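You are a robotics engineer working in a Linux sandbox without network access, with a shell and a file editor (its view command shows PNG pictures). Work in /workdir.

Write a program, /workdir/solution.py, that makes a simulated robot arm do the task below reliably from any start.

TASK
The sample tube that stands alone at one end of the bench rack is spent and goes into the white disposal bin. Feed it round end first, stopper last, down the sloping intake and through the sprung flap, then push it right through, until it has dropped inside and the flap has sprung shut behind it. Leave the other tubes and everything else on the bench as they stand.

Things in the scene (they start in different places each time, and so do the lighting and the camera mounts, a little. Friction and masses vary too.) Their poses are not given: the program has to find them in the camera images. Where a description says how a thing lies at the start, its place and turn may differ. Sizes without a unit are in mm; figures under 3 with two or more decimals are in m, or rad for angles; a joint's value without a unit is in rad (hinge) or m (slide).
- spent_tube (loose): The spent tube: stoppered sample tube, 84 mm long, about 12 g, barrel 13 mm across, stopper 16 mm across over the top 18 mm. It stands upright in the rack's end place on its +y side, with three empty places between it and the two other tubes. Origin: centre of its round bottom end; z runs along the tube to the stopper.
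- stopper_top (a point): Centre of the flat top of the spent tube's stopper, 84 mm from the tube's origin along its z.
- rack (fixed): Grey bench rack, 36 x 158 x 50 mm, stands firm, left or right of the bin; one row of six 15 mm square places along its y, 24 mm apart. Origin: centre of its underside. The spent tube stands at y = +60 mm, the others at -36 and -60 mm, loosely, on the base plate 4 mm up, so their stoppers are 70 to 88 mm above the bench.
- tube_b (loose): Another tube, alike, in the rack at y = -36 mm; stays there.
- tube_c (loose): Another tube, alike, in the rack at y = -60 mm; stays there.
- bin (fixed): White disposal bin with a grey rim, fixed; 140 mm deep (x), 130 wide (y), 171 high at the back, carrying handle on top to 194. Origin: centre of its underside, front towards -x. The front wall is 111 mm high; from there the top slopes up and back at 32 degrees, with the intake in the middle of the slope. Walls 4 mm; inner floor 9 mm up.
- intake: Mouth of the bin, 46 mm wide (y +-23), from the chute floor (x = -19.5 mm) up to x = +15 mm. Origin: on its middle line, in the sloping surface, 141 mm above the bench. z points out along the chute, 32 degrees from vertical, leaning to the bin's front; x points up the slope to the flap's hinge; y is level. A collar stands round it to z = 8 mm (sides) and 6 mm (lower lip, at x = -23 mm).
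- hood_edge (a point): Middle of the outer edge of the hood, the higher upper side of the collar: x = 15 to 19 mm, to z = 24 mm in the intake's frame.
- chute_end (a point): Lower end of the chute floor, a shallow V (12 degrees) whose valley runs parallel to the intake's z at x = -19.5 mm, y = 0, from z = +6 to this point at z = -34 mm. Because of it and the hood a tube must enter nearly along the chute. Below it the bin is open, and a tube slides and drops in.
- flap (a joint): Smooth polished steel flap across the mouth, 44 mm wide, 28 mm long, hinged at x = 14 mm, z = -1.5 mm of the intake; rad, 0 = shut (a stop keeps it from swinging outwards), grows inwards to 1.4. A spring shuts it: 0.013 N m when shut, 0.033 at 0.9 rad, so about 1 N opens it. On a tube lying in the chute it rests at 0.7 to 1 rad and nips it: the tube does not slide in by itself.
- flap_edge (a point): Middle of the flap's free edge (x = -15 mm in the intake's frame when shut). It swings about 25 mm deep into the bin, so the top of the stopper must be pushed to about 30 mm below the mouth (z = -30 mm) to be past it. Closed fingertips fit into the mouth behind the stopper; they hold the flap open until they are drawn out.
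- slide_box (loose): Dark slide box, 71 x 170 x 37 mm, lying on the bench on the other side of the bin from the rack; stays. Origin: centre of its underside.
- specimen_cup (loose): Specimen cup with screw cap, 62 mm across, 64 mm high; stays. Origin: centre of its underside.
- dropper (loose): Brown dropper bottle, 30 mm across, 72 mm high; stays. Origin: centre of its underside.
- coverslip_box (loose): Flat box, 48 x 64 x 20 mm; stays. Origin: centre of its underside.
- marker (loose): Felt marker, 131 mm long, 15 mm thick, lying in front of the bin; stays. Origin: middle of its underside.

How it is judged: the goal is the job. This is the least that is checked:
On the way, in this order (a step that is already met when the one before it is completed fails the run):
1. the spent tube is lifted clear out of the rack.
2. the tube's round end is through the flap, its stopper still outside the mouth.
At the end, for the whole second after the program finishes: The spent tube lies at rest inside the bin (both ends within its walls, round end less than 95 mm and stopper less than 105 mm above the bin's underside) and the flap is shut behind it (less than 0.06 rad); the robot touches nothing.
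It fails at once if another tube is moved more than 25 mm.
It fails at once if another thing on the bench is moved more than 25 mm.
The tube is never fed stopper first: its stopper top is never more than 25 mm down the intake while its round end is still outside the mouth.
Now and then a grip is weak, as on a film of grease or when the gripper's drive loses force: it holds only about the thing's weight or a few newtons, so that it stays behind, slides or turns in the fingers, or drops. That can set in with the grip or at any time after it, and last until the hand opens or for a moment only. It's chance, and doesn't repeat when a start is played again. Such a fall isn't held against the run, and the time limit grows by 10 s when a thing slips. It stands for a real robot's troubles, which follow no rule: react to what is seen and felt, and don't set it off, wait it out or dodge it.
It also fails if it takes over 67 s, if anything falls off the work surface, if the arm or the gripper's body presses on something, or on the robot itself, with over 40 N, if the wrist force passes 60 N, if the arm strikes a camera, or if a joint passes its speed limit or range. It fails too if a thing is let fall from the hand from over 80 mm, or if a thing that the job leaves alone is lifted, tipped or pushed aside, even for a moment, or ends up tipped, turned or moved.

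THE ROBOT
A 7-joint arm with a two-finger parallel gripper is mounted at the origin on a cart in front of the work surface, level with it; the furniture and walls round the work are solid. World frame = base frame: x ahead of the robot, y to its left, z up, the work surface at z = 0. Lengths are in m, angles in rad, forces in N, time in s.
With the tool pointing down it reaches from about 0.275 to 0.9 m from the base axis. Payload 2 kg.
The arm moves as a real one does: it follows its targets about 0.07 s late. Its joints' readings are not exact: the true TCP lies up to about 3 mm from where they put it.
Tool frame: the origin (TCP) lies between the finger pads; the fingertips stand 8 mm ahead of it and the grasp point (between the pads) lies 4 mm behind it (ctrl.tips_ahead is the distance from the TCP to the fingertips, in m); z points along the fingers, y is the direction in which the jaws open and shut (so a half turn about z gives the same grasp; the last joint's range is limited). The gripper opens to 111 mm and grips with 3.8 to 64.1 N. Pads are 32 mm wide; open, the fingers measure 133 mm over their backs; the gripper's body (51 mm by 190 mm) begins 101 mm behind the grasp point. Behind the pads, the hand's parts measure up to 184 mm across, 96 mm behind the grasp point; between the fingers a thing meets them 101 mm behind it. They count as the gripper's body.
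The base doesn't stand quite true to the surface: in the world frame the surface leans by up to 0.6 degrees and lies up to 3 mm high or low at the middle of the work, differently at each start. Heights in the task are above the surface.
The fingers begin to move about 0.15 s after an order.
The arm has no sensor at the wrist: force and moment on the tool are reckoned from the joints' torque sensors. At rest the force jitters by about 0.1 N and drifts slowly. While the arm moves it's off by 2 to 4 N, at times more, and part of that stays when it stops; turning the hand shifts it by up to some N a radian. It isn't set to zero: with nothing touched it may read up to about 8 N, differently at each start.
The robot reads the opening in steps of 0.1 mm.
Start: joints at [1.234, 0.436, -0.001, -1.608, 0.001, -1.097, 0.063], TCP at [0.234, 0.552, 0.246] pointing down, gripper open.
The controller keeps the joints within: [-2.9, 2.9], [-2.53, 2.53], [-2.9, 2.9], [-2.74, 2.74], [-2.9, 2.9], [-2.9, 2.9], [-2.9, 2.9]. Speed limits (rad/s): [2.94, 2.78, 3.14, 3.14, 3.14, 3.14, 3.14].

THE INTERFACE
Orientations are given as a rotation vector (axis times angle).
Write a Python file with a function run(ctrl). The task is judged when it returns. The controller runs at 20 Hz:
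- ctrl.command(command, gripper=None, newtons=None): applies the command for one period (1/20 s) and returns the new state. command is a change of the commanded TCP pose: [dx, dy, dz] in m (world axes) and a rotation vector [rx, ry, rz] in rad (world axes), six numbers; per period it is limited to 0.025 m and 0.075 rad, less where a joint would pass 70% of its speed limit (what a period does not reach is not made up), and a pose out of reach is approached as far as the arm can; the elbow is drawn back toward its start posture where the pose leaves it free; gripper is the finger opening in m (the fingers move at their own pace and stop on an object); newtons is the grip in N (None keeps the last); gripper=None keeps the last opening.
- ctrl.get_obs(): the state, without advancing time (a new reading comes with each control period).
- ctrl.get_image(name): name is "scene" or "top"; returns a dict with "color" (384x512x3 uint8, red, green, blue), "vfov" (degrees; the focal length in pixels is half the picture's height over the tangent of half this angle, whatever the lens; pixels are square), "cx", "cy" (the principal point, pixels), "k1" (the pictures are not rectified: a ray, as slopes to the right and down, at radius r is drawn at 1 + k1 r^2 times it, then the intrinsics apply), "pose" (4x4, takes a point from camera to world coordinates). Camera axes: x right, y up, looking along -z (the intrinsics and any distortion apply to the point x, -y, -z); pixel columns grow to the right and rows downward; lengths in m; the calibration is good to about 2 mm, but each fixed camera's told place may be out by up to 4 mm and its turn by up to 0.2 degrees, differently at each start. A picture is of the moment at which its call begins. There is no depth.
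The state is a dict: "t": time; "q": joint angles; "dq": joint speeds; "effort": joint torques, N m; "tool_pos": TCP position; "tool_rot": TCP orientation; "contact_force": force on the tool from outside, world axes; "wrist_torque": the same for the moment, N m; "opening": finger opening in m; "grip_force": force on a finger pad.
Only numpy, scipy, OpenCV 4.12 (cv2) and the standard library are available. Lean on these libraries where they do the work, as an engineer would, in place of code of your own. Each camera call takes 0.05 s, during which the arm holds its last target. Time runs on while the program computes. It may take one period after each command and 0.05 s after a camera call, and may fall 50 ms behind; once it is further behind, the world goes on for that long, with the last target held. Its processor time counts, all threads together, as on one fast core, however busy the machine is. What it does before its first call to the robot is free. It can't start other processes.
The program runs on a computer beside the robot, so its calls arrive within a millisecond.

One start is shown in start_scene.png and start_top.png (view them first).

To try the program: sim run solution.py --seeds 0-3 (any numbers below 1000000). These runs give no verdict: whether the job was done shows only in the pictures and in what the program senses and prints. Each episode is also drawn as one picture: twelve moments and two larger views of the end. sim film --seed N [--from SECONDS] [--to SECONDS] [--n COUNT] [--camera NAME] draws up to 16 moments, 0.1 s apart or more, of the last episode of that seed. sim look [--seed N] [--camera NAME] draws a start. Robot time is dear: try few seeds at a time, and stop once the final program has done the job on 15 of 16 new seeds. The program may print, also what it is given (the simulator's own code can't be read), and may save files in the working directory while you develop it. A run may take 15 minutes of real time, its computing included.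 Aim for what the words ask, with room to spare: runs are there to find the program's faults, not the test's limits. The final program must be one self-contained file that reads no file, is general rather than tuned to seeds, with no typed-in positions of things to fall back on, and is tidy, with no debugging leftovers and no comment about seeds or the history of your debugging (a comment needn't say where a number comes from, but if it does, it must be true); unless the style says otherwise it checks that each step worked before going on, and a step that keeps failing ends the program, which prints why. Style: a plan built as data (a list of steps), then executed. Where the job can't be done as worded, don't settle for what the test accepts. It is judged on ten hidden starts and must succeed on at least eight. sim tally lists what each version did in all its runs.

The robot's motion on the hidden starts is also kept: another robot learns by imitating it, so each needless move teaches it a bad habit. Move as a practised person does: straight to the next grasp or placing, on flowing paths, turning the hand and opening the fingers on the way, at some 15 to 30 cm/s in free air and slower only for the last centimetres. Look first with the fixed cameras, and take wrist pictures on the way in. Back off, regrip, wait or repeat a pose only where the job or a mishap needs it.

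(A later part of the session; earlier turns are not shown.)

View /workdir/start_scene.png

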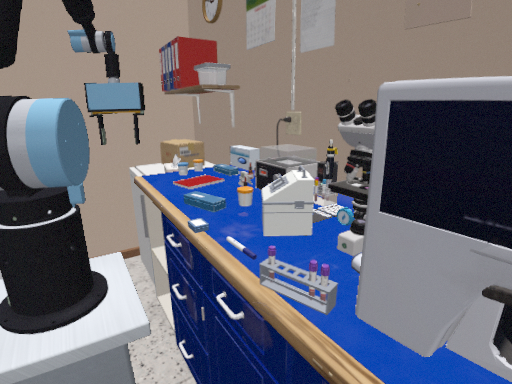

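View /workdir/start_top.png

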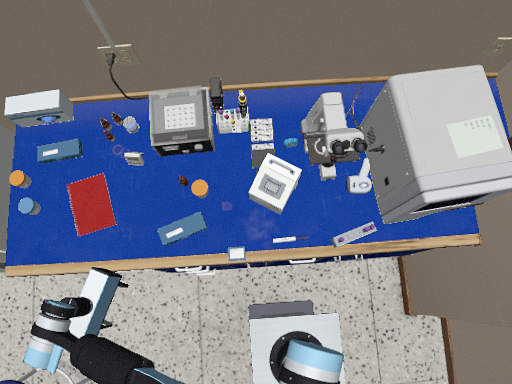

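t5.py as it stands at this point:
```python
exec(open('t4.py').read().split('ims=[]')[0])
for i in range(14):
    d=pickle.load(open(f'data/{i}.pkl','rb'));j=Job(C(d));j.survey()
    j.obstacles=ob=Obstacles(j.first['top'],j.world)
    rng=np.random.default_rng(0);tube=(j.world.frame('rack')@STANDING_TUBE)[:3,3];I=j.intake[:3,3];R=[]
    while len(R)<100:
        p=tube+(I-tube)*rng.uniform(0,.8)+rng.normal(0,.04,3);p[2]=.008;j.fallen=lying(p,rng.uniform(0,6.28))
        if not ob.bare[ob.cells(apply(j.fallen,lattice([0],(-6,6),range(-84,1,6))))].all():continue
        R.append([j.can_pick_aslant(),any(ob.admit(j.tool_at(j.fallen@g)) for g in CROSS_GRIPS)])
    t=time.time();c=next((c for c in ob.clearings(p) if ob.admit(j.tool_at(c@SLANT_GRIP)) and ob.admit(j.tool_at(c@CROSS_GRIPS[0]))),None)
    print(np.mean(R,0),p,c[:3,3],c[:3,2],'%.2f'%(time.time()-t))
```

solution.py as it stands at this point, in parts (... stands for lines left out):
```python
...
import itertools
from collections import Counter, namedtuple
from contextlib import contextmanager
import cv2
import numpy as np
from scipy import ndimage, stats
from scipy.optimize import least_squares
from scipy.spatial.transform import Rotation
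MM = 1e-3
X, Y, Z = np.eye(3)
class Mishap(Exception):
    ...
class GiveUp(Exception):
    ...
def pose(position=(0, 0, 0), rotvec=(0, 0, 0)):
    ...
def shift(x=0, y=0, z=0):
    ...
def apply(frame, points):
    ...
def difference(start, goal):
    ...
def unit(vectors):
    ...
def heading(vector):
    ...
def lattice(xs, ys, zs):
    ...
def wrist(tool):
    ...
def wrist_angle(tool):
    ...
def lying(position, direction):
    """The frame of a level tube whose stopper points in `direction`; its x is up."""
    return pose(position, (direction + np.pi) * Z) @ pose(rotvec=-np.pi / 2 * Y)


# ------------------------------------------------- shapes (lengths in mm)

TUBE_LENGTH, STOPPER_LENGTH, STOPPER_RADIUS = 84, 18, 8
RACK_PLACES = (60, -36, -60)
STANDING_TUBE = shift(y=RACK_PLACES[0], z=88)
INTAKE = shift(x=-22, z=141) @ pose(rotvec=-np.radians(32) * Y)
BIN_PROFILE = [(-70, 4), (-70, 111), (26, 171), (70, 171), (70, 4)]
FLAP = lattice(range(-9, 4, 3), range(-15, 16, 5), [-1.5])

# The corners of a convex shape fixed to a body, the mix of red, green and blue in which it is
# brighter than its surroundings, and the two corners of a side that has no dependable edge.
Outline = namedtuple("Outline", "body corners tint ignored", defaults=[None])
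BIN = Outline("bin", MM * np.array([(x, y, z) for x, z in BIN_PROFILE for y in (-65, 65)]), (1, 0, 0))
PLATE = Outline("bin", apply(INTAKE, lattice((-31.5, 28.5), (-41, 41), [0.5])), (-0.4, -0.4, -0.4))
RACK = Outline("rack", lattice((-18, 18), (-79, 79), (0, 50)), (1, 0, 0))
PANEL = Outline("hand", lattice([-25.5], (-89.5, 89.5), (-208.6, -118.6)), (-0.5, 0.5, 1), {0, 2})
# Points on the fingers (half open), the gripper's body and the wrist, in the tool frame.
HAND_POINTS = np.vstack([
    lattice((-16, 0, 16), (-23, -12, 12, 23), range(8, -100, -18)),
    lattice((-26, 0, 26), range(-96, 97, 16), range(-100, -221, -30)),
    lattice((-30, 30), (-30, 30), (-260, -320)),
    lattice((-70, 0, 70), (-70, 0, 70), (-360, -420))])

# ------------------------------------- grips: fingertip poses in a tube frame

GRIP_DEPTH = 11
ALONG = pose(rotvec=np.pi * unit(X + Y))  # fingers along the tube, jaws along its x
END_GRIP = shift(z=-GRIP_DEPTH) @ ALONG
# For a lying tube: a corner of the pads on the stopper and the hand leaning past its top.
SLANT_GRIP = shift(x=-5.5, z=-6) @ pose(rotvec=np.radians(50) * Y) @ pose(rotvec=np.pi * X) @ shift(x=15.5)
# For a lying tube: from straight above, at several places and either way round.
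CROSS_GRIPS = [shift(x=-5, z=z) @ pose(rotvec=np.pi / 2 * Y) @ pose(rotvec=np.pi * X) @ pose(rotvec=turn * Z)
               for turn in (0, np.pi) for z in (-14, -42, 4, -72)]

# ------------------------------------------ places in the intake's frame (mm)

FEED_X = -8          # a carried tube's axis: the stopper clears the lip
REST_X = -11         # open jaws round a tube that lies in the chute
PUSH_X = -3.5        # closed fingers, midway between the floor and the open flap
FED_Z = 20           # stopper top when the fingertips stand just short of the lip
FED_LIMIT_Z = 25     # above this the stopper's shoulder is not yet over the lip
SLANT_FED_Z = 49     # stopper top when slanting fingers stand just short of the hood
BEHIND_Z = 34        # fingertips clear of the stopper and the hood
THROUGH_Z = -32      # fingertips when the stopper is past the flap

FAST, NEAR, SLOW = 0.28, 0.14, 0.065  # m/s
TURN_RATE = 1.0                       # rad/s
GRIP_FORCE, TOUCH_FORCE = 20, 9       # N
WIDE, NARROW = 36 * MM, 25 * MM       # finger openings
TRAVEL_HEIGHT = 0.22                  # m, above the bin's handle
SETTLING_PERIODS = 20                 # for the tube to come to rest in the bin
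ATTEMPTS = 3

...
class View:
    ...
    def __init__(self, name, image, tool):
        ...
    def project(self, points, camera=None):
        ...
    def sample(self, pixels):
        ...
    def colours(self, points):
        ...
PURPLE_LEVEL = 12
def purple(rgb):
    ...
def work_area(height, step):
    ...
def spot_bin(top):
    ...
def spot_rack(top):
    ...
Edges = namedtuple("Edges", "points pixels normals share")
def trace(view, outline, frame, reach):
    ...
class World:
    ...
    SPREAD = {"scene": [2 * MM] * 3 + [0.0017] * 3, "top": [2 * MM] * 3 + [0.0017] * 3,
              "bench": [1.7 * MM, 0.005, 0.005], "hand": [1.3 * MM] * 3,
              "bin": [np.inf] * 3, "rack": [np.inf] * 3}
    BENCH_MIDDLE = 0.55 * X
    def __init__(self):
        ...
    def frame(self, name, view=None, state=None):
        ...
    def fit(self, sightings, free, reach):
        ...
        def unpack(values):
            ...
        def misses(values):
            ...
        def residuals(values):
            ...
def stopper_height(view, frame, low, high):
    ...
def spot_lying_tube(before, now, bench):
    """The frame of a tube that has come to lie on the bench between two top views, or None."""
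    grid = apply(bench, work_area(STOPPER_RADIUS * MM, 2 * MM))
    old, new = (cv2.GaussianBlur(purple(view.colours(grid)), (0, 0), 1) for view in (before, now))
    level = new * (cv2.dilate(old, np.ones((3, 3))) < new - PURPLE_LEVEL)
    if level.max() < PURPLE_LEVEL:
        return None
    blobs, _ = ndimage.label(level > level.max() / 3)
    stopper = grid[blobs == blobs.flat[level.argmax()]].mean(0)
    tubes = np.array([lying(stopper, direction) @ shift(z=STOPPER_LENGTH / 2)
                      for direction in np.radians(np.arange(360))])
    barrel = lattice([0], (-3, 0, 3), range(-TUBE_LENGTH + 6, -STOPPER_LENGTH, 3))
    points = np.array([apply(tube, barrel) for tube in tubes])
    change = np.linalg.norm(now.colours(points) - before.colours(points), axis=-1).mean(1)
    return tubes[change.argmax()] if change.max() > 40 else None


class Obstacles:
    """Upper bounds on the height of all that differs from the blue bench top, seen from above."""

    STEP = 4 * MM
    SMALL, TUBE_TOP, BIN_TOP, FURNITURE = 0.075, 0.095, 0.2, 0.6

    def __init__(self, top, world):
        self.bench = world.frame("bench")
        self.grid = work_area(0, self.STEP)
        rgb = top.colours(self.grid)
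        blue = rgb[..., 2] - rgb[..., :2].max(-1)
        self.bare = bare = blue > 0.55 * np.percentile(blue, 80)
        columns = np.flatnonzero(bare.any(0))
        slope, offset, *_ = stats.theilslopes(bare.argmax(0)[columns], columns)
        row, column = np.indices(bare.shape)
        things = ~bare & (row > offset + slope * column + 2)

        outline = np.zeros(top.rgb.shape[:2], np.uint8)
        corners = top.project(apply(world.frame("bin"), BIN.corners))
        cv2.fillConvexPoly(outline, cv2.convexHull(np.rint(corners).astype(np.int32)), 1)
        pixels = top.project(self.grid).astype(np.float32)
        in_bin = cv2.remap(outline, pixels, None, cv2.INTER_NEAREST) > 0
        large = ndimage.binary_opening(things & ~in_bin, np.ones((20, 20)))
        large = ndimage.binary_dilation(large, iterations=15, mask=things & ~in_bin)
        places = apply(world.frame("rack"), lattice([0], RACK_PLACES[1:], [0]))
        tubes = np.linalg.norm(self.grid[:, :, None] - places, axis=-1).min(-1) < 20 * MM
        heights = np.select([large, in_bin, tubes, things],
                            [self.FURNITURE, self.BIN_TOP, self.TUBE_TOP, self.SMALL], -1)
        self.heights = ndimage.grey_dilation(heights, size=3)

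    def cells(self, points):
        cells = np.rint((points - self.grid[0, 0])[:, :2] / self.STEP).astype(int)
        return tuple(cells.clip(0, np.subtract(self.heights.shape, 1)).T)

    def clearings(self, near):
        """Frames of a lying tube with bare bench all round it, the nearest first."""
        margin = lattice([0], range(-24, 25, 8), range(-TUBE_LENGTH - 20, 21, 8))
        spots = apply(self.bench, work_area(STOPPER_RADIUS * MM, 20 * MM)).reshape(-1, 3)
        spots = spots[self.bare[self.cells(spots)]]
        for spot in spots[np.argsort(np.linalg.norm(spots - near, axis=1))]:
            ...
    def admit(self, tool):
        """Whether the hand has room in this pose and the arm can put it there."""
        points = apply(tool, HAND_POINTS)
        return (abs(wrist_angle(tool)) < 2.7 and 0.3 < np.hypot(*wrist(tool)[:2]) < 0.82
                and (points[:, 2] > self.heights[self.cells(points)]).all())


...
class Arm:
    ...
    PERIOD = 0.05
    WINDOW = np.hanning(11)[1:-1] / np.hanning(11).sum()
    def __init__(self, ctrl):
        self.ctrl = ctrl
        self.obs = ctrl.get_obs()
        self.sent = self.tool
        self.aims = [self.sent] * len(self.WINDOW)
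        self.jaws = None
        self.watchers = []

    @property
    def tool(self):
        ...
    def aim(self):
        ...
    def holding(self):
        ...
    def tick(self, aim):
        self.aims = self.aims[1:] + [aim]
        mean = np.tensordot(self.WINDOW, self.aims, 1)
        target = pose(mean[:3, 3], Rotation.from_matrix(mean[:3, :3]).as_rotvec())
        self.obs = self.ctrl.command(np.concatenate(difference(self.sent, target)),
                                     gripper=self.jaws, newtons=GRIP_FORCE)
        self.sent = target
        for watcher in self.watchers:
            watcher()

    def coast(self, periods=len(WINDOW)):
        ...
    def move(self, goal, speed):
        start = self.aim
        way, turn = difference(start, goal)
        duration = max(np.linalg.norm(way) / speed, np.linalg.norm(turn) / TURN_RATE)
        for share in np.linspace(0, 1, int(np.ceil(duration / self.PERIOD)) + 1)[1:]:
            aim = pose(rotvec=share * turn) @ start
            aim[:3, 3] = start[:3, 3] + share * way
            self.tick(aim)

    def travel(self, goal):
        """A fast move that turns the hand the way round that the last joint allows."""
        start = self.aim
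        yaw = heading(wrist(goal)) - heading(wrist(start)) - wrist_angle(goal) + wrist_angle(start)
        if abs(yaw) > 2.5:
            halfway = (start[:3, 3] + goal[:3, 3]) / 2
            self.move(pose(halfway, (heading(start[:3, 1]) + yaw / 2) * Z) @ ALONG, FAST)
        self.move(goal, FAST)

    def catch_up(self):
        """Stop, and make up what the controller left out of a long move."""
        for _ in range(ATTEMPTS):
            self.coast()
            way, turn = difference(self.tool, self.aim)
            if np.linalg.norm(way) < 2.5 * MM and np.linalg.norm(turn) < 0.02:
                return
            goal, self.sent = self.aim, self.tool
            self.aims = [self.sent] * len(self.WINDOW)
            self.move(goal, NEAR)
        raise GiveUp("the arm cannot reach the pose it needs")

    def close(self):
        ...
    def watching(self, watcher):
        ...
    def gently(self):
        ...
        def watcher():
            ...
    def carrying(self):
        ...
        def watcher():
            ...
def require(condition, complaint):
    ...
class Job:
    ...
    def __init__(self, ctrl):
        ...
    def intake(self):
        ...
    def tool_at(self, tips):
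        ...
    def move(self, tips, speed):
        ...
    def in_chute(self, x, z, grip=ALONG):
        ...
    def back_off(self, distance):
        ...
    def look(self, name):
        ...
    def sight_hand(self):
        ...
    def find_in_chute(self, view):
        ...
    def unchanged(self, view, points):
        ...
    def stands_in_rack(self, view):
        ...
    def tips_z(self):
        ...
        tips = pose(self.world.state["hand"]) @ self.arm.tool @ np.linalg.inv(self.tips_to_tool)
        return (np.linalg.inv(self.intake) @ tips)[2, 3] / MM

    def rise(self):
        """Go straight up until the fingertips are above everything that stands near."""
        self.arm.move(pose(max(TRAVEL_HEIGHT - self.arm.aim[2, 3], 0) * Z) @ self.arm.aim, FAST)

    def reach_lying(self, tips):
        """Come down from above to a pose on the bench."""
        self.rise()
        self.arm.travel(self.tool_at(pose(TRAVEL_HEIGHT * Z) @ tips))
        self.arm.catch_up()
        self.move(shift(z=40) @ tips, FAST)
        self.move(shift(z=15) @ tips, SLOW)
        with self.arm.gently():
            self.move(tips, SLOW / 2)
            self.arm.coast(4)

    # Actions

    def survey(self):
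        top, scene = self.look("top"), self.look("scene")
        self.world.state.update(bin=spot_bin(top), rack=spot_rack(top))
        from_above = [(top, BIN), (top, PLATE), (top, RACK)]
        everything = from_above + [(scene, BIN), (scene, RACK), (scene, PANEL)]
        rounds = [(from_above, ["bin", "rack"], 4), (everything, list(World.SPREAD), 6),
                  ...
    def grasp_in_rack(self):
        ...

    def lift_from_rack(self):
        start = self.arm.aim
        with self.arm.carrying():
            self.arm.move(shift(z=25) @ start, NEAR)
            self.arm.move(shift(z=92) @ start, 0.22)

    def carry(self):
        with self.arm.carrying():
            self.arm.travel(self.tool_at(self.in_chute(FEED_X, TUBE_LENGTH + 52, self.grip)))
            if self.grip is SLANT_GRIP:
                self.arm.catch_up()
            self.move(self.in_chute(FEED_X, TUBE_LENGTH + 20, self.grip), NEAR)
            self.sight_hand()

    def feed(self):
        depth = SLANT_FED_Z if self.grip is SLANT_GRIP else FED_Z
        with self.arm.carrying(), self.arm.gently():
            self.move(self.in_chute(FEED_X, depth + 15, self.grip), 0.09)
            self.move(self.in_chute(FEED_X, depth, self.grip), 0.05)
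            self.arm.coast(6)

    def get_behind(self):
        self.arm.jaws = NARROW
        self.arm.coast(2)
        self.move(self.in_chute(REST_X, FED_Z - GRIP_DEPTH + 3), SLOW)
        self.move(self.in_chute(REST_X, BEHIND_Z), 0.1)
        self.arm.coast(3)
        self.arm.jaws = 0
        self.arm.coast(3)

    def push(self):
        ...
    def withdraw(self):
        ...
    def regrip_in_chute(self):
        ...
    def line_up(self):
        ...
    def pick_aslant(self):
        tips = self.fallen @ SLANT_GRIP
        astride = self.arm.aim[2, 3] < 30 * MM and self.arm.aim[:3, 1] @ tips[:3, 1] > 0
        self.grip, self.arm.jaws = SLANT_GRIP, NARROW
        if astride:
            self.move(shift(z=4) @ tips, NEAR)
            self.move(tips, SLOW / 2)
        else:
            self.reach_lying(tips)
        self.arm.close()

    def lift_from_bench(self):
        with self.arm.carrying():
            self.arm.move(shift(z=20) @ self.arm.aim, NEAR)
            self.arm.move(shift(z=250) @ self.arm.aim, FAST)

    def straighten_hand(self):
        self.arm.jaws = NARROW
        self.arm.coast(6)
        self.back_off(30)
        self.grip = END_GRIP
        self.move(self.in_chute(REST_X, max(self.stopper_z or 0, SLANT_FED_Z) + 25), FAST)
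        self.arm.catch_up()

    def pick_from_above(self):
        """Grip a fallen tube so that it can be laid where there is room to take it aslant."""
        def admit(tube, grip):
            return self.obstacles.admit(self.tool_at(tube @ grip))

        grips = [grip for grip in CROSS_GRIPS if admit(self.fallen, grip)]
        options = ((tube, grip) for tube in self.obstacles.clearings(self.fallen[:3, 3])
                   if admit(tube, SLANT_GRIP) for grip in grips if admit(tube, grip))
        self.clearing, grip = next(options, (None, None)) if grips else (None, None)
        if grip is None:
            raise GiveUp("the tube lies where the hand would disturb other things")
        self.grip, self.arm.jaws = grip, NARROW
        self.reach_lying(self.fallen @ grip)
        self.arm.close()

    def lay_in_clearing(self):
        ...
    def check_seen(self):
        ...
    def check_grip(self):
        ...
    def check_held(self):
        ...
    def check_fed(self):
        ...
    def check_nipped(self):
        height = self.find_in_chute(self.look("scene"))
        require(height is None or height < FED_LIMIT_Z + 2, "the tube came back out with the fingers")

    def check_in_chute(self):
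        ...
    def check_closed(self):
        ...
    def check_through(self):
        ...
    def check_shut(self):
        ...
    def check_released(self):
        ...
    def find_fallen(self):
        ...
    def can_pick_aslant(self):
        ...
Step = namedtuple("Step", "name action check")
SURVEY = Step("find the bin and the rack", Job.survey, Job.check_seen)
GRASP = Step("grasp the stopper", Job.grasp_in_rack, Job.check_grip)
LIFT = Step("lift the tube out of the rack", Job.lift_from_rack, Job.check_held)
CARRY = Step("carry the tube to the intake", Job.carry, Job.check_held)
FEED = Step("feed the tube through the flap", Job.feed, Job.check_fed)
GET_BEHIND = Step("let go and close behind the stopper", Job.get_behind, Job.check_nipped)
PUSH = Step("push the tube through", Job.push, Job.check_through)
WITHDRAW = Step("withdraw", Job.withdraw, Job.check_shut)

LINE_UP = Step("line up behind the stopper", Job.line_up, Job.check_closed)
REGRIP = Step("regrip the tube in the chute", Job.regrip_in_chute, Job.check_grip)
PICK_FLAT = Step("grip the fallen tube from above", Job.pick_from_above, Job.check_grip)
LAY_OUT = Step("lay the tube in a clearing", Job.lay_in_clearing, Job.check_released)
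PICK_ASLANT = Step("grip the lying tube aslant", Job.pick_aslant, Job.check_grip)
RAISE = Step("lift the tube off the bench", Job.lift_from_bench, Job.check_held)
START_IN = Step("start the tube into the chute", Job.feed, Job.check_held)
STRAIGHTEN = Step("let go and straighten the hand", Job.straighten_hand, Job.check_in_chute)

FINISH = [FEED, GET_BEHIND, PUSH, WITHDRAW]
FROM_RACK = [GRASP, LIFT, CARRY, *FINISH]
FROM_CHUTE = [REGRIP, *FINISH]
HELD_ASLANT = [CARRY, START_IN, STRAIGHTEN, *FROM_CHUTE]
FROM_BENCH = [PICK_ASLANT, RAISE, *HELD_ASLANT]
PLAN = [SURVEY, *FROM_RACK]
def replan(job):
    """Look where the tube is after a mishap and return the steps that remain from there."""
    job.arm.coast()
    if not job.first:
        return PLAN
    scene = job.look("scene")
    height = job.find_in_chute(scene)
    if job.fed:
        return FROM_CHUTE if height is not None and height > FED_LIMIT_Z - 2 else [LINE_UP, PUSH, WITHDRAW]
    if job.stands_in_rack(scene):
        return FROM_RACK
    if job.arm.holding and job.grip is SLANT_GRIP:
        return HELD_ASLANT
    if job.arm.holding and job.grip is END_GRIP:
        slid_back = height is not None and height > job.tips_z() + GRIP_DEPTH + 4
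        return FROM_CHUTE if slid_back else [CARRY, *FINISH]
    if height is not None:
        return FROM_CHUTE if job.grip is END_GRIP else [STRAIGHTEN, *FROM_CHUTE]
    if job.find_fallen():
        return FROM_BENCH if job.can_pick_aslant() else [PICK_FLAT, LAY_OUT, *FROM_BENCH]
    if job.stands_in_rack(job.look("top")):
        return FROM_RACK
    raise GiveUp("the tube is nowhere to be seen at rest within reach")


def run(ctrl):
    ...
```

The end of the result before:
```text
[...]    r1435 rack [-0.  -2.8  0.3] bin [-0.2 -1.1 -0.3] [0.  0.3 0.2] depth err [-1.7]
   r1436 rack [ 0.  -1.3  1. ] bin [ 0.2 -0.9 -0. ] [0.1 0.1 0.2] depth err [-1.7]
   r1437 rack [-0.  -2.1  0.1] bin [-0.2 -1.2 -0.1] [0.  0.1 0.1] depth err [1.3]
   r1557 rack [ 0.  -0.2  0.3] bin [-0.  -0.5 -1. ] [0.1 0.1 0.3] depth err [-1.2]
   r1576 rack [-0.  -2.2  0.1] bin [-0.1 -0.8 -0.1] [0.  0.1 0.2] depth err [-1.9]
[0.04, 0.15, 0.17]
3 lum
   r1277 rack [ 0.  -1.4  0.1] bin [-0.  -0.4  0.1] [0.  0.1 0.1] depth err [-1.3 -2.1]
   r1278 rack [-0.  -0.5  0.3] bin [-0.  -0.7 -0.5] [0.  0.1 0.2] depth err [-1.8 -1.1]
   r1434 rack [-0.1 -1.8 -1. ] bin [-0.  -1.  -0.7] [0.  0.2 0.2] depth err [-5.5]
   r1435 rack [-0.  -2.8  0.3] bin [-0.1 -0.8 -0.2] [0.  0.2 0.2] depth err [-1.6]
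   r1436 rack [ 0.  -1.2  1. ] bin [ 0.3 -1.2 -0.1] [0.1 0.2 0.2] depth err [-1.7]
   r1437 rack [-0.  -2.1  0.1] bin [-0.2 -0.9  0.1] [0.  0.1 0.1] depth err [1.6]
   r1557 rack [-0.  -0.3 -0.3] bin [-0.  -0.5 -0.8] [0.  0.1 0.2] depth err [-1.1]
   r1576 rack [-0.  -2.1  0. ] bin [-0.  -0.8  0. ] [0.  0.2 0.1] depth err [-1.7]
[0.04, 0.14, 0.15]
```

```bash
cd /workdir; cat > t7.py <<'E'
import pickle,sys,cam
from solution import *
np.set_printoptions(precision=1,suppress=True,linewidth=200)
out=[]
for f in sys.argv[1:]:
    log,ims,st=pickle.load(open(f'data/{f}.pkl','rb'));W=World();W.state=st
    S=[i for i in ims if i[0]=='scene'];T=W.frame('rack')@STANDING_TUBE
    def cen(v,F):
        a,b=np.meshgrid(np.arange(-14,14.1,.25),np.arange(12,-30,-.25));c=v.colours(apply(F,MM*np.dstack([a,0*a,b])));p=purple(c);w=p>p.max()/2
        im=cv2.resize(c[...,::-1].astype(np.uint8),None,fx=1.5,fy=1.5);cv2.drawMarker(im,(85,72),(0,255,0),markerSize=8);out.append(im);return np.array([a[w].mean(),b[w].mean()+9])
    n,o,im=S[1];v=View(n,im,pose(o['tool_pos'],o['tool_rot']));v.camera=W.frame(n,v);W.fit([(v,PANEL)],['hand'],3);h=W.state['hand'].copy()
    F=T.copy();F[:3,:3]=(v.tool@np.linalg.inv(ALONG))[:3,:3];c0=cen(v,F)
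    k=next(i for i,l in enumerate(log) if l[2]['grip_force']>10);o=log[k][2]
    tips=np.linalg.inv(F)@pose(h)@pose(o['tool_pos'],o['tool_rot'])@shift(z=8)
    dF=np.array([l[2]['contact_force']-log[k-4][2]['contact_force'] for l in log[k:k+14]])
    n,o,im=S[2];v=View(n,im,pose(o['tool_pos'],o['tool_rot']));v.camera=W.frame(n,v);W.fit([(v,PANEL)],['hand'],3)
    print(f,'stopper vs model',c0,'tips at close',tips[:3,3]*1e3,'in hand',cen(v,W.frame('hand',v)@shift(z=8)@np.linalg.inv(END_GRIP)),'open',sorted({round(l[2]['opening']*1e3,1) for l in log[k+1:k+60] if l[1]==0})[:4],'grip',round(min(l[2]['grip_force'] for l in log[k+1:k+50]),1),'dF',abs(dF).max(0))
cv2.imwrite('pics/a.png',cam.mont(out,10))
E
python3 t7.py r1277 r1278 r1434 r1435 r1436 r1437 r1576
```

View /workdir/pics/a.png

```text
r1277 stopper vs model [-0.4 -0.4] tips at close [-0.2  1.1 -9.8] in hand [ 0.1 -1.3] open [15.1] grip 20.0 dF [0.6 1.6 2.1]
r1278 stopper vs model [0.6 3.2] tips at close [ -0.1   0.3 -11. ] in hand [0.7 2.9] open [15.0] grip 20.0 dF [0.6 0.8 2.6]
r1434 stopper vs model [-0.8 -0.4] tips at close [ -0.1   0.7 -10.6] in hand [ 0.8 -6. ] open [14.2, 14.3, 14.5, 15.0] grip 1.4 dF [0.8 0.8 1.3]
r1435 stopper vs model [-0.2 -0.9] tips at close [  0.    0.6 -10.5] in hand [-0.3 -1.4] open [15.0] grip 20.0 dF [1.1 0.6 2.8]
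r1436 stopper vs model [ 0.  -1.1] tips at close [  0.    0.5 -10.7] in hand [ 1.9 -1.4] open [15.1] grip 20.0 dF [1.1 1.9 1.5]
r1437 stopper vs model [-0.6  1. ] tips at close [ -0.    0.3 -10.8] in hand [0.1 1.5] open [15.2] grip 20.0 dF [1.5 1.  2.3]
r1576 stopper vs model [-0.3 -0.9] tips at close [ -0.1   0.6 -10.2] in hand [ 1.2 -1.8] open [15.0] grip 20.0 dF [1.1 1.5 1.6]
```

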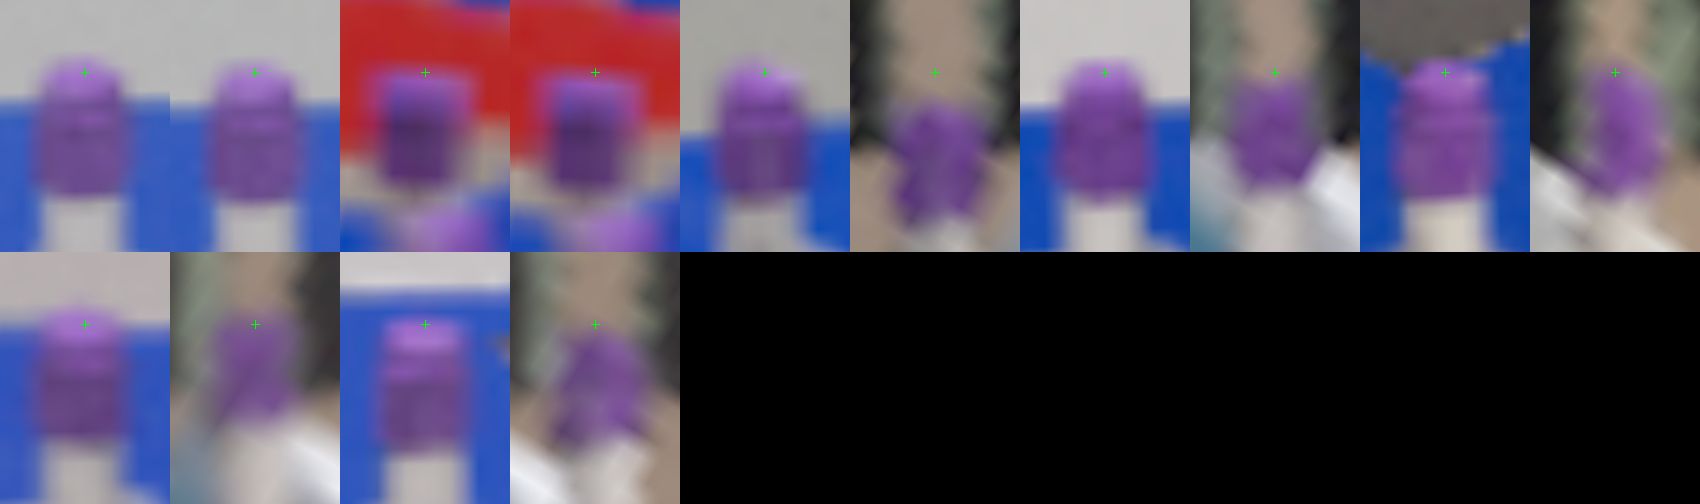

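```bash
cd /workdir; python3 - <<'E'
import pickle,numpy as np
np.set_printoptions(precision=1,suppress=True,linewidth=200)
log,ims,st=pickle.load(open('data/r1434.pkl','rb'))
for c,g,o in log:
    if 3.7<o['t']<7.8: print('%.2f z=%.0f open %.1f F %.1f'%(o['t'],o['tool_pos'][2]*1e3,o['opening']*1e3,o['grip_force']),end=' | ')
E
sed 's/^GRIP_DEPTH = 11/GRIP_DEPTH = 20/; s/^FED_Z = 20 /FED_Z = 29 /; s/^FED_LIMIT_Z = 25/FED_LIMIT_Z = 34/; s/^BEHIND_Z = 34/BEHIND_Z = 43/' solution.py > tD.py; cat rec.py >> tD.py; sim run tD.py --seeds 9,11,13
```

```text
3.74 z=87 open 36.0 F 0.0 | 3.79 z=85 open 36.0 F 0.0 | 3.84 z=84 open 36.0 F 0.0 | 3.89 z=84 open 36.0 F 0.0 | 3.94 z=84 open 36.0 F 0.0 | 3.99 z=83 open 36.0 F 0.0 | 4.04 z=84 open 36.0 F 0.0 | 4.09 z=84 open 36.0 F 0.0 | 4.14 z=84 open 29.8 F 0.0 | 4.19 z=84 open 18.1 F 0.1 | 4.24 z=84 open 15.0 F 20.0 | 4.29 z=84 open 15.0 F 20.0 | 4.34 z=84 open 15.0 F 20.0 | 4.39 z=84 open 15.0 F 20.0 | 4.44 z=85 open 15.0 F 20.0 | 4.49 z=87 open 15.0 F 20.0 | 4.54 z=90 open 15.0 F 20.0 | 4.59 z=95 open 15.0 F 20.0 | 4.64 z=101 open 15.0 F 20.0 | 4.69 z=109 open 15.0 F 20.0 | 4.74 z=117 open 15.0 F 20.0 | 4.79 z=126 open 15.0 F 20.0 | 4.84 z=136 open 15.0 F 20.0 | 4.89 z=145 open 15.0 F 20.0 | 4.94 z=155 open 15.0 F 20.0 | 4.99 z=164 open 15.0 F 20.0 | 5.04 z=171 open 15.0 F 20.0 | 5.09 z=178 open 15.0 F 20.0 | 5.14 z=183 open 15.0 F 20.0 | 5.19 z=188 open 15.0 F 20.0 | 5.24 z=192 open 15.0 F 15.0 | 5.29 z=195 open 15.7 F 2.6 | 5.34 z=199 open 15.7 F 1.4 | 5.39 z=203 open 14.5 F 20.0 | 5.44 z=207 open 14.3 F 20.0 | 5.49 z=210 open 14.3 F 20.0 | 5.54 z=214 open 14.3 F 20.0 | 5.59 z=218 open 14.3 F 20.0 | 5.64 z=221 open 14.3 F 20.0 | 5.69 z=225 open 14.3 F 20.0 | 5.74 z=229 open 14.3 F 20.0 | 5.79 z=233 open 14.3 F 20.0 | 5.84 z=237 open 14.3 F 20.0 | 5.89 z=240 open 14.3 F 20.0 | 5.94 z=243 open 14.3 F 20.0 | 5.99 z=245 open 14.3 F 20.0 | 6.04 z=246 open 14.3 F 20.0 | 6.14 z=242 open 14.3 F 20.0 | 6.19 z=240 open 14.3 F 20.0 | 6.24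 z=237 open 14.3 F 20.0 | 6.29 z=232 open 14.3 F 20.0 | 6.34 z=226 open 14.3 F 20.0 | 6.39 z=221 open 14.3 F 20.0 | 6.44 z=217 open 14.3 F 20.0 | 6.49 z=213 open 14.3 F 20.0 | 6.54 z=209 open 14.3 F 20.0 | 6.59 z=205 open 14.3 F 20.0 | 6.64 z=202 open 14.3 F 20.0 | 6.69 z=198 open 14.3 F 20.0 | 6.74 z=194 open 14.2 F 20.1 | 6.79 z=191 open 14.2 F 20.1 | 6.84 z=187 open 14.2 F 20.1 | 6.89 z=183 open 14.2 F 20.1 | 6.94 z=179 open 14.2 F 20.1 | 6.99 z=175 open 14.2 F 20.1 | 7.04 z=172 open 14.2 F 20.1 | 7.09 z=168 open 14.2 F 20.1 | 7.14 z=165 open 14.2 F 20.1 | 7.19 z=163 open 14.2 F 20.1 | 7.24 z=161 open 14.2 F 20.1 | 7.29 z=159 open 14.2 F 20.1 | 7.34 z=157 open 14.2 F 20.1 | 7.39 z=156 open 14.2 F 20.1 | 7.44 z=154 open 14.2 F 20.1 | 7.49 z=153 open 14.2 F 20.1 | 7.54 z=152 open 14.2 F 20.1 | 7.64 z=151 open 14.2 F 20.1 | 7.69 z=151 open 14.2 F 20.1 | 7.74 z=152 open 14.2 F 20.1 | 7.79 z=152 open 19.4 F 0.2 | seed 9: ran (15.17 s, 0.17 s of it while the program computed)
  peaks (forces smoothed over 0.04 s; joint_speed as a share of its limit): {'wrist_N': 35.59, 'joint_speed': 0.2}
  printed:
       change top [0. 0. 0.]
       t=6.5 stopper 29.2 tips 10.0 hand [-1.2  0.7  1.3]
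       t=7.4 stopper 28.5 tips 43.1 hand [-1.2  0.7  1.3]
    8.1 s: 'push the tube through' failed: the hand met 76 N of resistance
       t=8.5 stopper 17.4 tips 25.3 hand [-1.2  0.7  1.3]
       t=12.7 stopper None tips 86.3 hand [-1.2  0.7  1.3]
       change top [1. 2. 3.]
    13.8 s: the tube is in the bin and the flap is shut
    /workdir/data/r1797.pkl
seed 11: ran (15.32 s, 0.23 s of it while the program computed)
  peaks (forces smoothed over 0.04 s; joint_speed as a share of its limit): {'wrist_N': 35.58, 'joint_speed': 0.19}
  printed:
       change top [0. 0. 0.]
       t=6.5 stopper 29.7 tips 10.5 hand [-1.7  1.   0.4]
       t=7.4 stopper 29.0 tips 43.4 hand [-1.7  1.   0.4]
    8.2 s: 'push the tube through' failed: the hand met 17 N of resistance
       t=8.6 stopper 16.1 tips 23.0 hand [-1.7  1.   0.4]
       t=12.8 stopper None tips 86.6 hand [-1.7  1.   0.4]
       change top [1. 1. 3.]
    13.9 s: the tube is in the bin and the flap is shut
    /workdir/data/r1796.pkl
seed 13: ran (16.23 s, 0.13 s of it while the program computed)
  peaks (forces smoothed over 0.04 s; joint_speed as a share of its limit): {'wrist_N': 33.61, 'joint_speed': 0.34}
  printed:
       change top [0. 0. 0.]
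       t=7.5 stopper 30.6 tips 9.7 hand [ 0.3 -0.1  1.2]
       t=8.4 stopper 29.8 tips 42.7 hand [ 0.3 -0.1  1.2]
    9.1 s: 'push the tube through' failed: the hand met 58 N of resistance
       t=9.6 stopper 18.3 tips 24.5 hand [ 0.3 -0.1  1.2]
       t=13.7 stopper None tips 85.8 hand [ 0.3 -0.1  1.2]
       change top [1. 1. 3.]
    14.8 s: the tube is in the bin and the flap is shut
    /workdir/data/r1798.pkl
seed 9 drawn, picture: /workdir/pics/film_29_9.png
seed 11 drawn, picture: /workdir/pics/film_29_11.png
seed 13 drawn, picture: /workdir/pics/film_29_13.png
3 run
```

```bash
cd /workdir; python3 - <<'E'
exec(open('ed.py').read())
between("GRIP_DEPTH = 11","# ------------------------------------------ places",'''def lying_grip(z, lean, turn=0):
    """On a lying tube: the pads' lowest part at `z`, the hand leaning towards the stopper (degrees)."""
    lean = np.radians(lean)
    tips = shift(x=-6.5 + PAD_HALF_WIDTH * abs(np.sin(lean)), z=z - PAD_HALF_WIDTH * np.cos(lean) * np.sign(lean))
    return tips @ pose(rotvec=(np.pi / 2 - lean) * Y) @ pose(rotvec=np.pi * X) @ pose(rotvec=np.radians(turn) * Z)


GRIP_DEPTH = 12.5
ALONG = pose(rotvec=np.pi * unit(X + Y))  # fingers along the tube, jaws along its x
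END_GRIP = shift(z=-GRIP_DEPTH) @ ALONG   # shallow, so that the stopper's shoulder can pass the lip
SLANT_GRIP = lying_grip(-7, 40)           # lets a tube from the bench be started into the chute
SHIFTING_GRIPS = [lying_grip(z, lean, turn) for turn in (0, 180) for lean in (0, 20, -20, 40, -40)
                  for z in (-9, -30, -42, -54, -64, -73)]

''')
rep("# ------------------------------------- grips: fingertip poses in a tube frame\n\n","# ------------------------------------- grips: fingertip poses in a tube frame\n\n")
rep("TUBE_LENGTH, STOPPER_LENGTH, STOPPER_RADIUS = 84, 18, 8\n","TUBE_LENGTH, STOPPER_LENGTH, STOPPER_RADIUS = 84, 18, 8\nPAD_HALF_WIDTH = 15.5\n")
rep("FED_Z = 20           #","FED_Z = 21           #")
rep("FED_LIMIT_Z = 25     # above this the stopper's shoulder is not yet over the lip","FED_LIMIT_Z = 24     # above this the stopper's shoulder would catch on the lip")
rep("SLANT_FED_Z = 49     #","SLANT_FED_Z = 51     #")
rep("REST_X = -11 ","SLANT_ENTRY_X = -2   # the same for the less certain slanting grip, at the mouth\nREST_X = -11 ")
rep("TURN_RATE = 1.0                       # rad/s","TURN_RATE, SWEEP_RATE = 1.0, 0.85      # rad/s: of the hand, and of the wrist round the base\nJOINT_RATE = 1.6                      # rad/s, above which the controller may cut a move short")
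between("    STEP = 4 * MM","    def cells",'''    STEP = 4 * MM
    SMALL, FURNITURE = 0.075, 0.6

    def __init__(self, top, world):
        self.bench = world.frame("bench")
        self.grid = work_area(0, self.STEP)
        rgb = top.colours(self.grid)
        blue = rgb[..., 2] - rgb[..., :2].max(-1)
        self.bare = blue > 0.55 * np.percentile(blue, 80)
        columns = np.flatnonzero(self.bare.any(0))
        slope, front_edge, *_ = stats.theilslopes(self.bare.argmax(0)[columns], columns)
        row, column = np.indices(self.bare.shape)

        known = np.zeros(top.rgb.shape[:2], np.uint8)
        for outline in (BIN, RACK):
            corners = top.project(apply(world.frame(outline.body), outline.corners))
            cv2.fillConvexPoly(known, cv2.convexHull(np.rint(corners).astype(np.int32)), 1)
        known = cv2.remap(cv2.dilate(known, None), top.project(self.grid).astype(np.float32), None,
                          cv2.INTER_NEAREST)
        things = ~self.bare & (known == 0) & (row > front_edge + slope * column + 2)
        large = ndimage.binary_opening(things, np.ones((20, 20)))
        large = ndimage.binary_dilation(large, iterations=15, mask=things)
        heights = np.select([large, things], [self.FURNITURE, self.SMALL], -1)

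        x, y, _ = np.moveaxis(apply(np.linalg.inv(world.frame("bin")), self.grid) / MM, -1, 0)
        lid = np.interp(x, (-70, 26), (111, 171)) + np.where((x > -50) & (abs(y) < 45), 30, 5)
        heights = np.where((abs(x) < 72) & (abs(y) < 67), lid * MM, heights)
        x, y, _ = np.moveaxis(apply(np.linalg.inv(world.frame("rack")), self.grid) / MM, -1, 0)
        heights = np.where((abs(x) < 18) & (abs(y) < 79), np.where(y < -20, 95, 55) * MM, heights)
        self.heights = ndimage.grey_dilation(heights, size=3)

''')
rep("0.3 < np.hypot(*wrist(tool)[:2]) < 0.82","0.33 < np.hypot(*wrist(tool)[:2]) < 0.82")
rep('''        self.watchers = []

''','''        self.watchers = []
        self.hurried = False

''')
rep('''        self.sent = target
        for watcher''','''        self.sent = target
        self.hurried |= abs(self.obs["dq"]).max() > JOINT_RATE
        for watcher''')
rep('''        duration = max(np.linalg.norm(way) / speed, np.linalg.norm(turn) / TURN_RATE)
''','''        sweep = heading(wrist(goal)) - heading(wrist(start))
        turning = max(np.linalg.norm(turn) / TURN_RATE, abs(sweep) / SWEEP_RATE)
        duration = max(np.linalg.norm(way) / speed, turning * FAST / max(speed, NEAR))
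''')
rep('''        self.move(goal, FAST)

''','''        self.move(goal, FAST)
        if self.hurried:
            self.catch_up()

''')
between("        for _ in range(ATTEMPTS):\n            self.coast()","    def close",'''        self.hurried = False
        for tolerance in (1.5 * MM, 2 * MM, 4 * MM):
            self.coast()
            way, turn = difference(self.tool, self.aim)
            if np.linalg.norm(way) < tolerance and np.linalg.norm(turn) < 0.02:
                return
            goal, self.sent = self.aim, self.tool
            self.aims = [self.sent] * len(self.WINDOW)
            self.move(goal, NEAR)
        raise GiveUp("the arm cannot reach the pose it needs")

''')
between("    def reach_lying","    # Actions",'''    def reach_lying(self, tips):
        """Come down from above to a pose on the bench."""
        self.rise()
        self.arm.travel(self.tool_at(pose(TRAVEL_HEIGHT * Z) @ tips))
        self.move(shift(z=25) @ tips, FAST)
        self.touch_down(tips)

    def touch_down(self, tips):
        self.arm.catch_up()
        with self.arm.gently():
            self.move(tips, SLOW / 2)
            self.arm.coast(4)

''')
between("    def carry(self)","    def get_behind",'''    def carry(self):
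        x = SLANT_ENTRY_X if self.grip is SLANT_GRIP else FEED_X
        with self.arm.carrying():
            self.arm.travel(self.tool_at(self.in_chute(x, TUBE_LENGTH + 52, self.grip)))
            self.move(self.in_chute(x, TUBE_LENGTH + 20, self.grip), NEAR)
            self.sight_hand()

    def feed(self):
        with self.arm.carrying(), self.arm.gently():
            self.move(self.in_chute(FEED_X, FED_Z + 15, END_GRIP), 0.09)
            self.move(self.in_chute(FEED_X, FED_Z, END_GRIP), 0.05)
            self.arm.coast(6)

''')
rep('''            self.move(shift(z=4) @ tips, NEAR)
            self.move(tips, SLOW / 2)
''','''            self.move(shift(z=4) @ tips, NEAR)
            self.touch_down(tips)
''')
rep('''    def straighten_hand''','''    def start_in(self):
        with self.arm.carrying(), self.arm.gently():
            self.move(self.in_chute(SLANT_ENTRY_X, TUBE_LENGTH - 4, SLANT_GRIP), SLOW)
            self.move(self.in_chute(FEED_X, SLANT_FED_Z, SLANT_GRIP), 0.05)
            self.arm.coast(5)

    def straighten_hand''')
rep('chute", Job.feed, Job.check_held)','chute", Job.start_in, Job.check_held)')
between("        grips = [grip for grip in CROSS_GRIPS","        if grip is None",'''        grips = [grip for grip in SHIFTING_GRIPS if admit(self.fallen, grip)][:8]
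        clearings = self.obstacles.clearings(self.fallen[:3, 3]) if grips else []
        options = ((tube, grip) for tube in clearings if admit(tube, SLANT_GRIP) and admit(tube, SHIFTING_GRIPS[0])
                   for grip in grips if admit(tube, grip))
        self.clearing, grip = next(options, (None, None))
''')
rep("height < FED_LIMIT_Z + 2,","height < FED_LIMIT_Z,")
rep("return FROM_CHUTE if height is not None and height > FED_LIMIT_Z - 2 else","return FROM_CHUTE if height is not None and height >= FED_LIMIT_Z - 1 else")
rep('''        slid_back = height is not None and height > job.tips_z() + GRIP_DEPTH + 4
        return FROM_CHUTE if slid_back else [CARRY, *FINISH]''','''        if height is not None and height < FED_LIMIT_Z - 1:
            job.fed = True
            return [GET_BEHIND, PUSH, WITHDRAW]
        well_in = height is not None and (height < SLANT_FED_Z or height > job.tips_z() + GRIP_DEPTH + 4)
        return FROM_CHUTE if well_in else [CARRY, *FINISH]''')
save()
E
sed -i 's/CROSS_GRIPS/SHIFTING_GRIPS/g' t5.py; OMP_NUM_THREADS=1 python3 t5.py
python3 - <<'E'
import pickle,time
from solution import *
for f in ('r1600','r1603','r1599'):
    log,ims,st=pickle.load(open(f'data/{f}.pkl','rb'));W=World();W.state=st
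    V=[View(n,im,pose(o['tool_pos'],o['tool_rot'])) for n,o,im in ims if n=='top']
    for v in V: v.camera=W.frame(v.name,v)
    T=spot_lying_tube(V[0],V[2],W.frame('bench'));ob=Obstacles(V[0],W)
    print(f,[i for i,g in enumerate(SHIFTING_GRIPS) if ob.admit(T@g@shift(z=-8))])
E
```

```text
[0.07 0.84] [ 0.58 -0.    0.01] [ 0.49 -0.    0.01] [-0.5  -0.87  0.  ] 0.23
[0.17 0.92] [ 0.52 -0.08  0.01] [ 0.53 -0.08  0.01] [-0.5   0.87  0.  ] 0.00
[0.04 0.75] [ 0.53 -0.07  0.01] [ 0.53 -0.08  0.01] [-0.94 -0.34  0.  ] 0.01
[0.07 0.75] [0.51 0.08 0.01] [ 0.51 -0.    0.01] [-0.77 -0.64  0.  ] 0.16
[0.11 0.87] [0.47 0.06 0.01] [0.47 0.06 0.01] [-0.77  0.64  0.  ] 0.00
[0.03 0.88] [0.56 0.26 0.01] [0.55 0.28 0.01] [0.17 0.98 0.  ] 0.02
[0.09 0.86] [0.49 0.17 0.01] [0.49 0.22 0.01] [-0.94  0.34  0.  ] 0.09
[0.21 0.95] [0.57 0.05 0.01] [0.55 0.04 0.01] [-0.5  -0.87  0.  ] 0.02
[0.04 0.58] [0.57 0.2  0.01] [0.63 0.32 0.01] [-1.  0.  0.] 0.35
[0.16 0.89] [0.58 0.32 0.01] [0.59 0.3  0.01] [-0.77 -0.64  0.  ] 0.02
[0.11 0.9 ] [ 0.58 -0.09  0.01] [ 0.55 -0.1   0.01] [-0.77 -0.64  0.  ] 0.03
[0.04 0.76] [0.57 0.45 0.01] [0.57 0.46 0.01] [-1.  0.  0.] 0.01
[0.13 0.86] [0.46 0.05 0.01] [0.47 0.04 0.01] [-0.5  -0.87  0.  ] 0.01
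[0.15 0.9 ] [0.54 0.14 0.01] [0.51 0.14 0.01] [-0.17 -0.98  0.  ] 0.04
r1600 []
r1603 [2, 3, 4, 5, 11, 14, 15, 16, 17, 25, 26, 27, 28, 29, 32, 33, 34, 35, 41, 44, 45, 46, 47, 55, 56, 57, 58, 59]
r1599 [17, 47]
```

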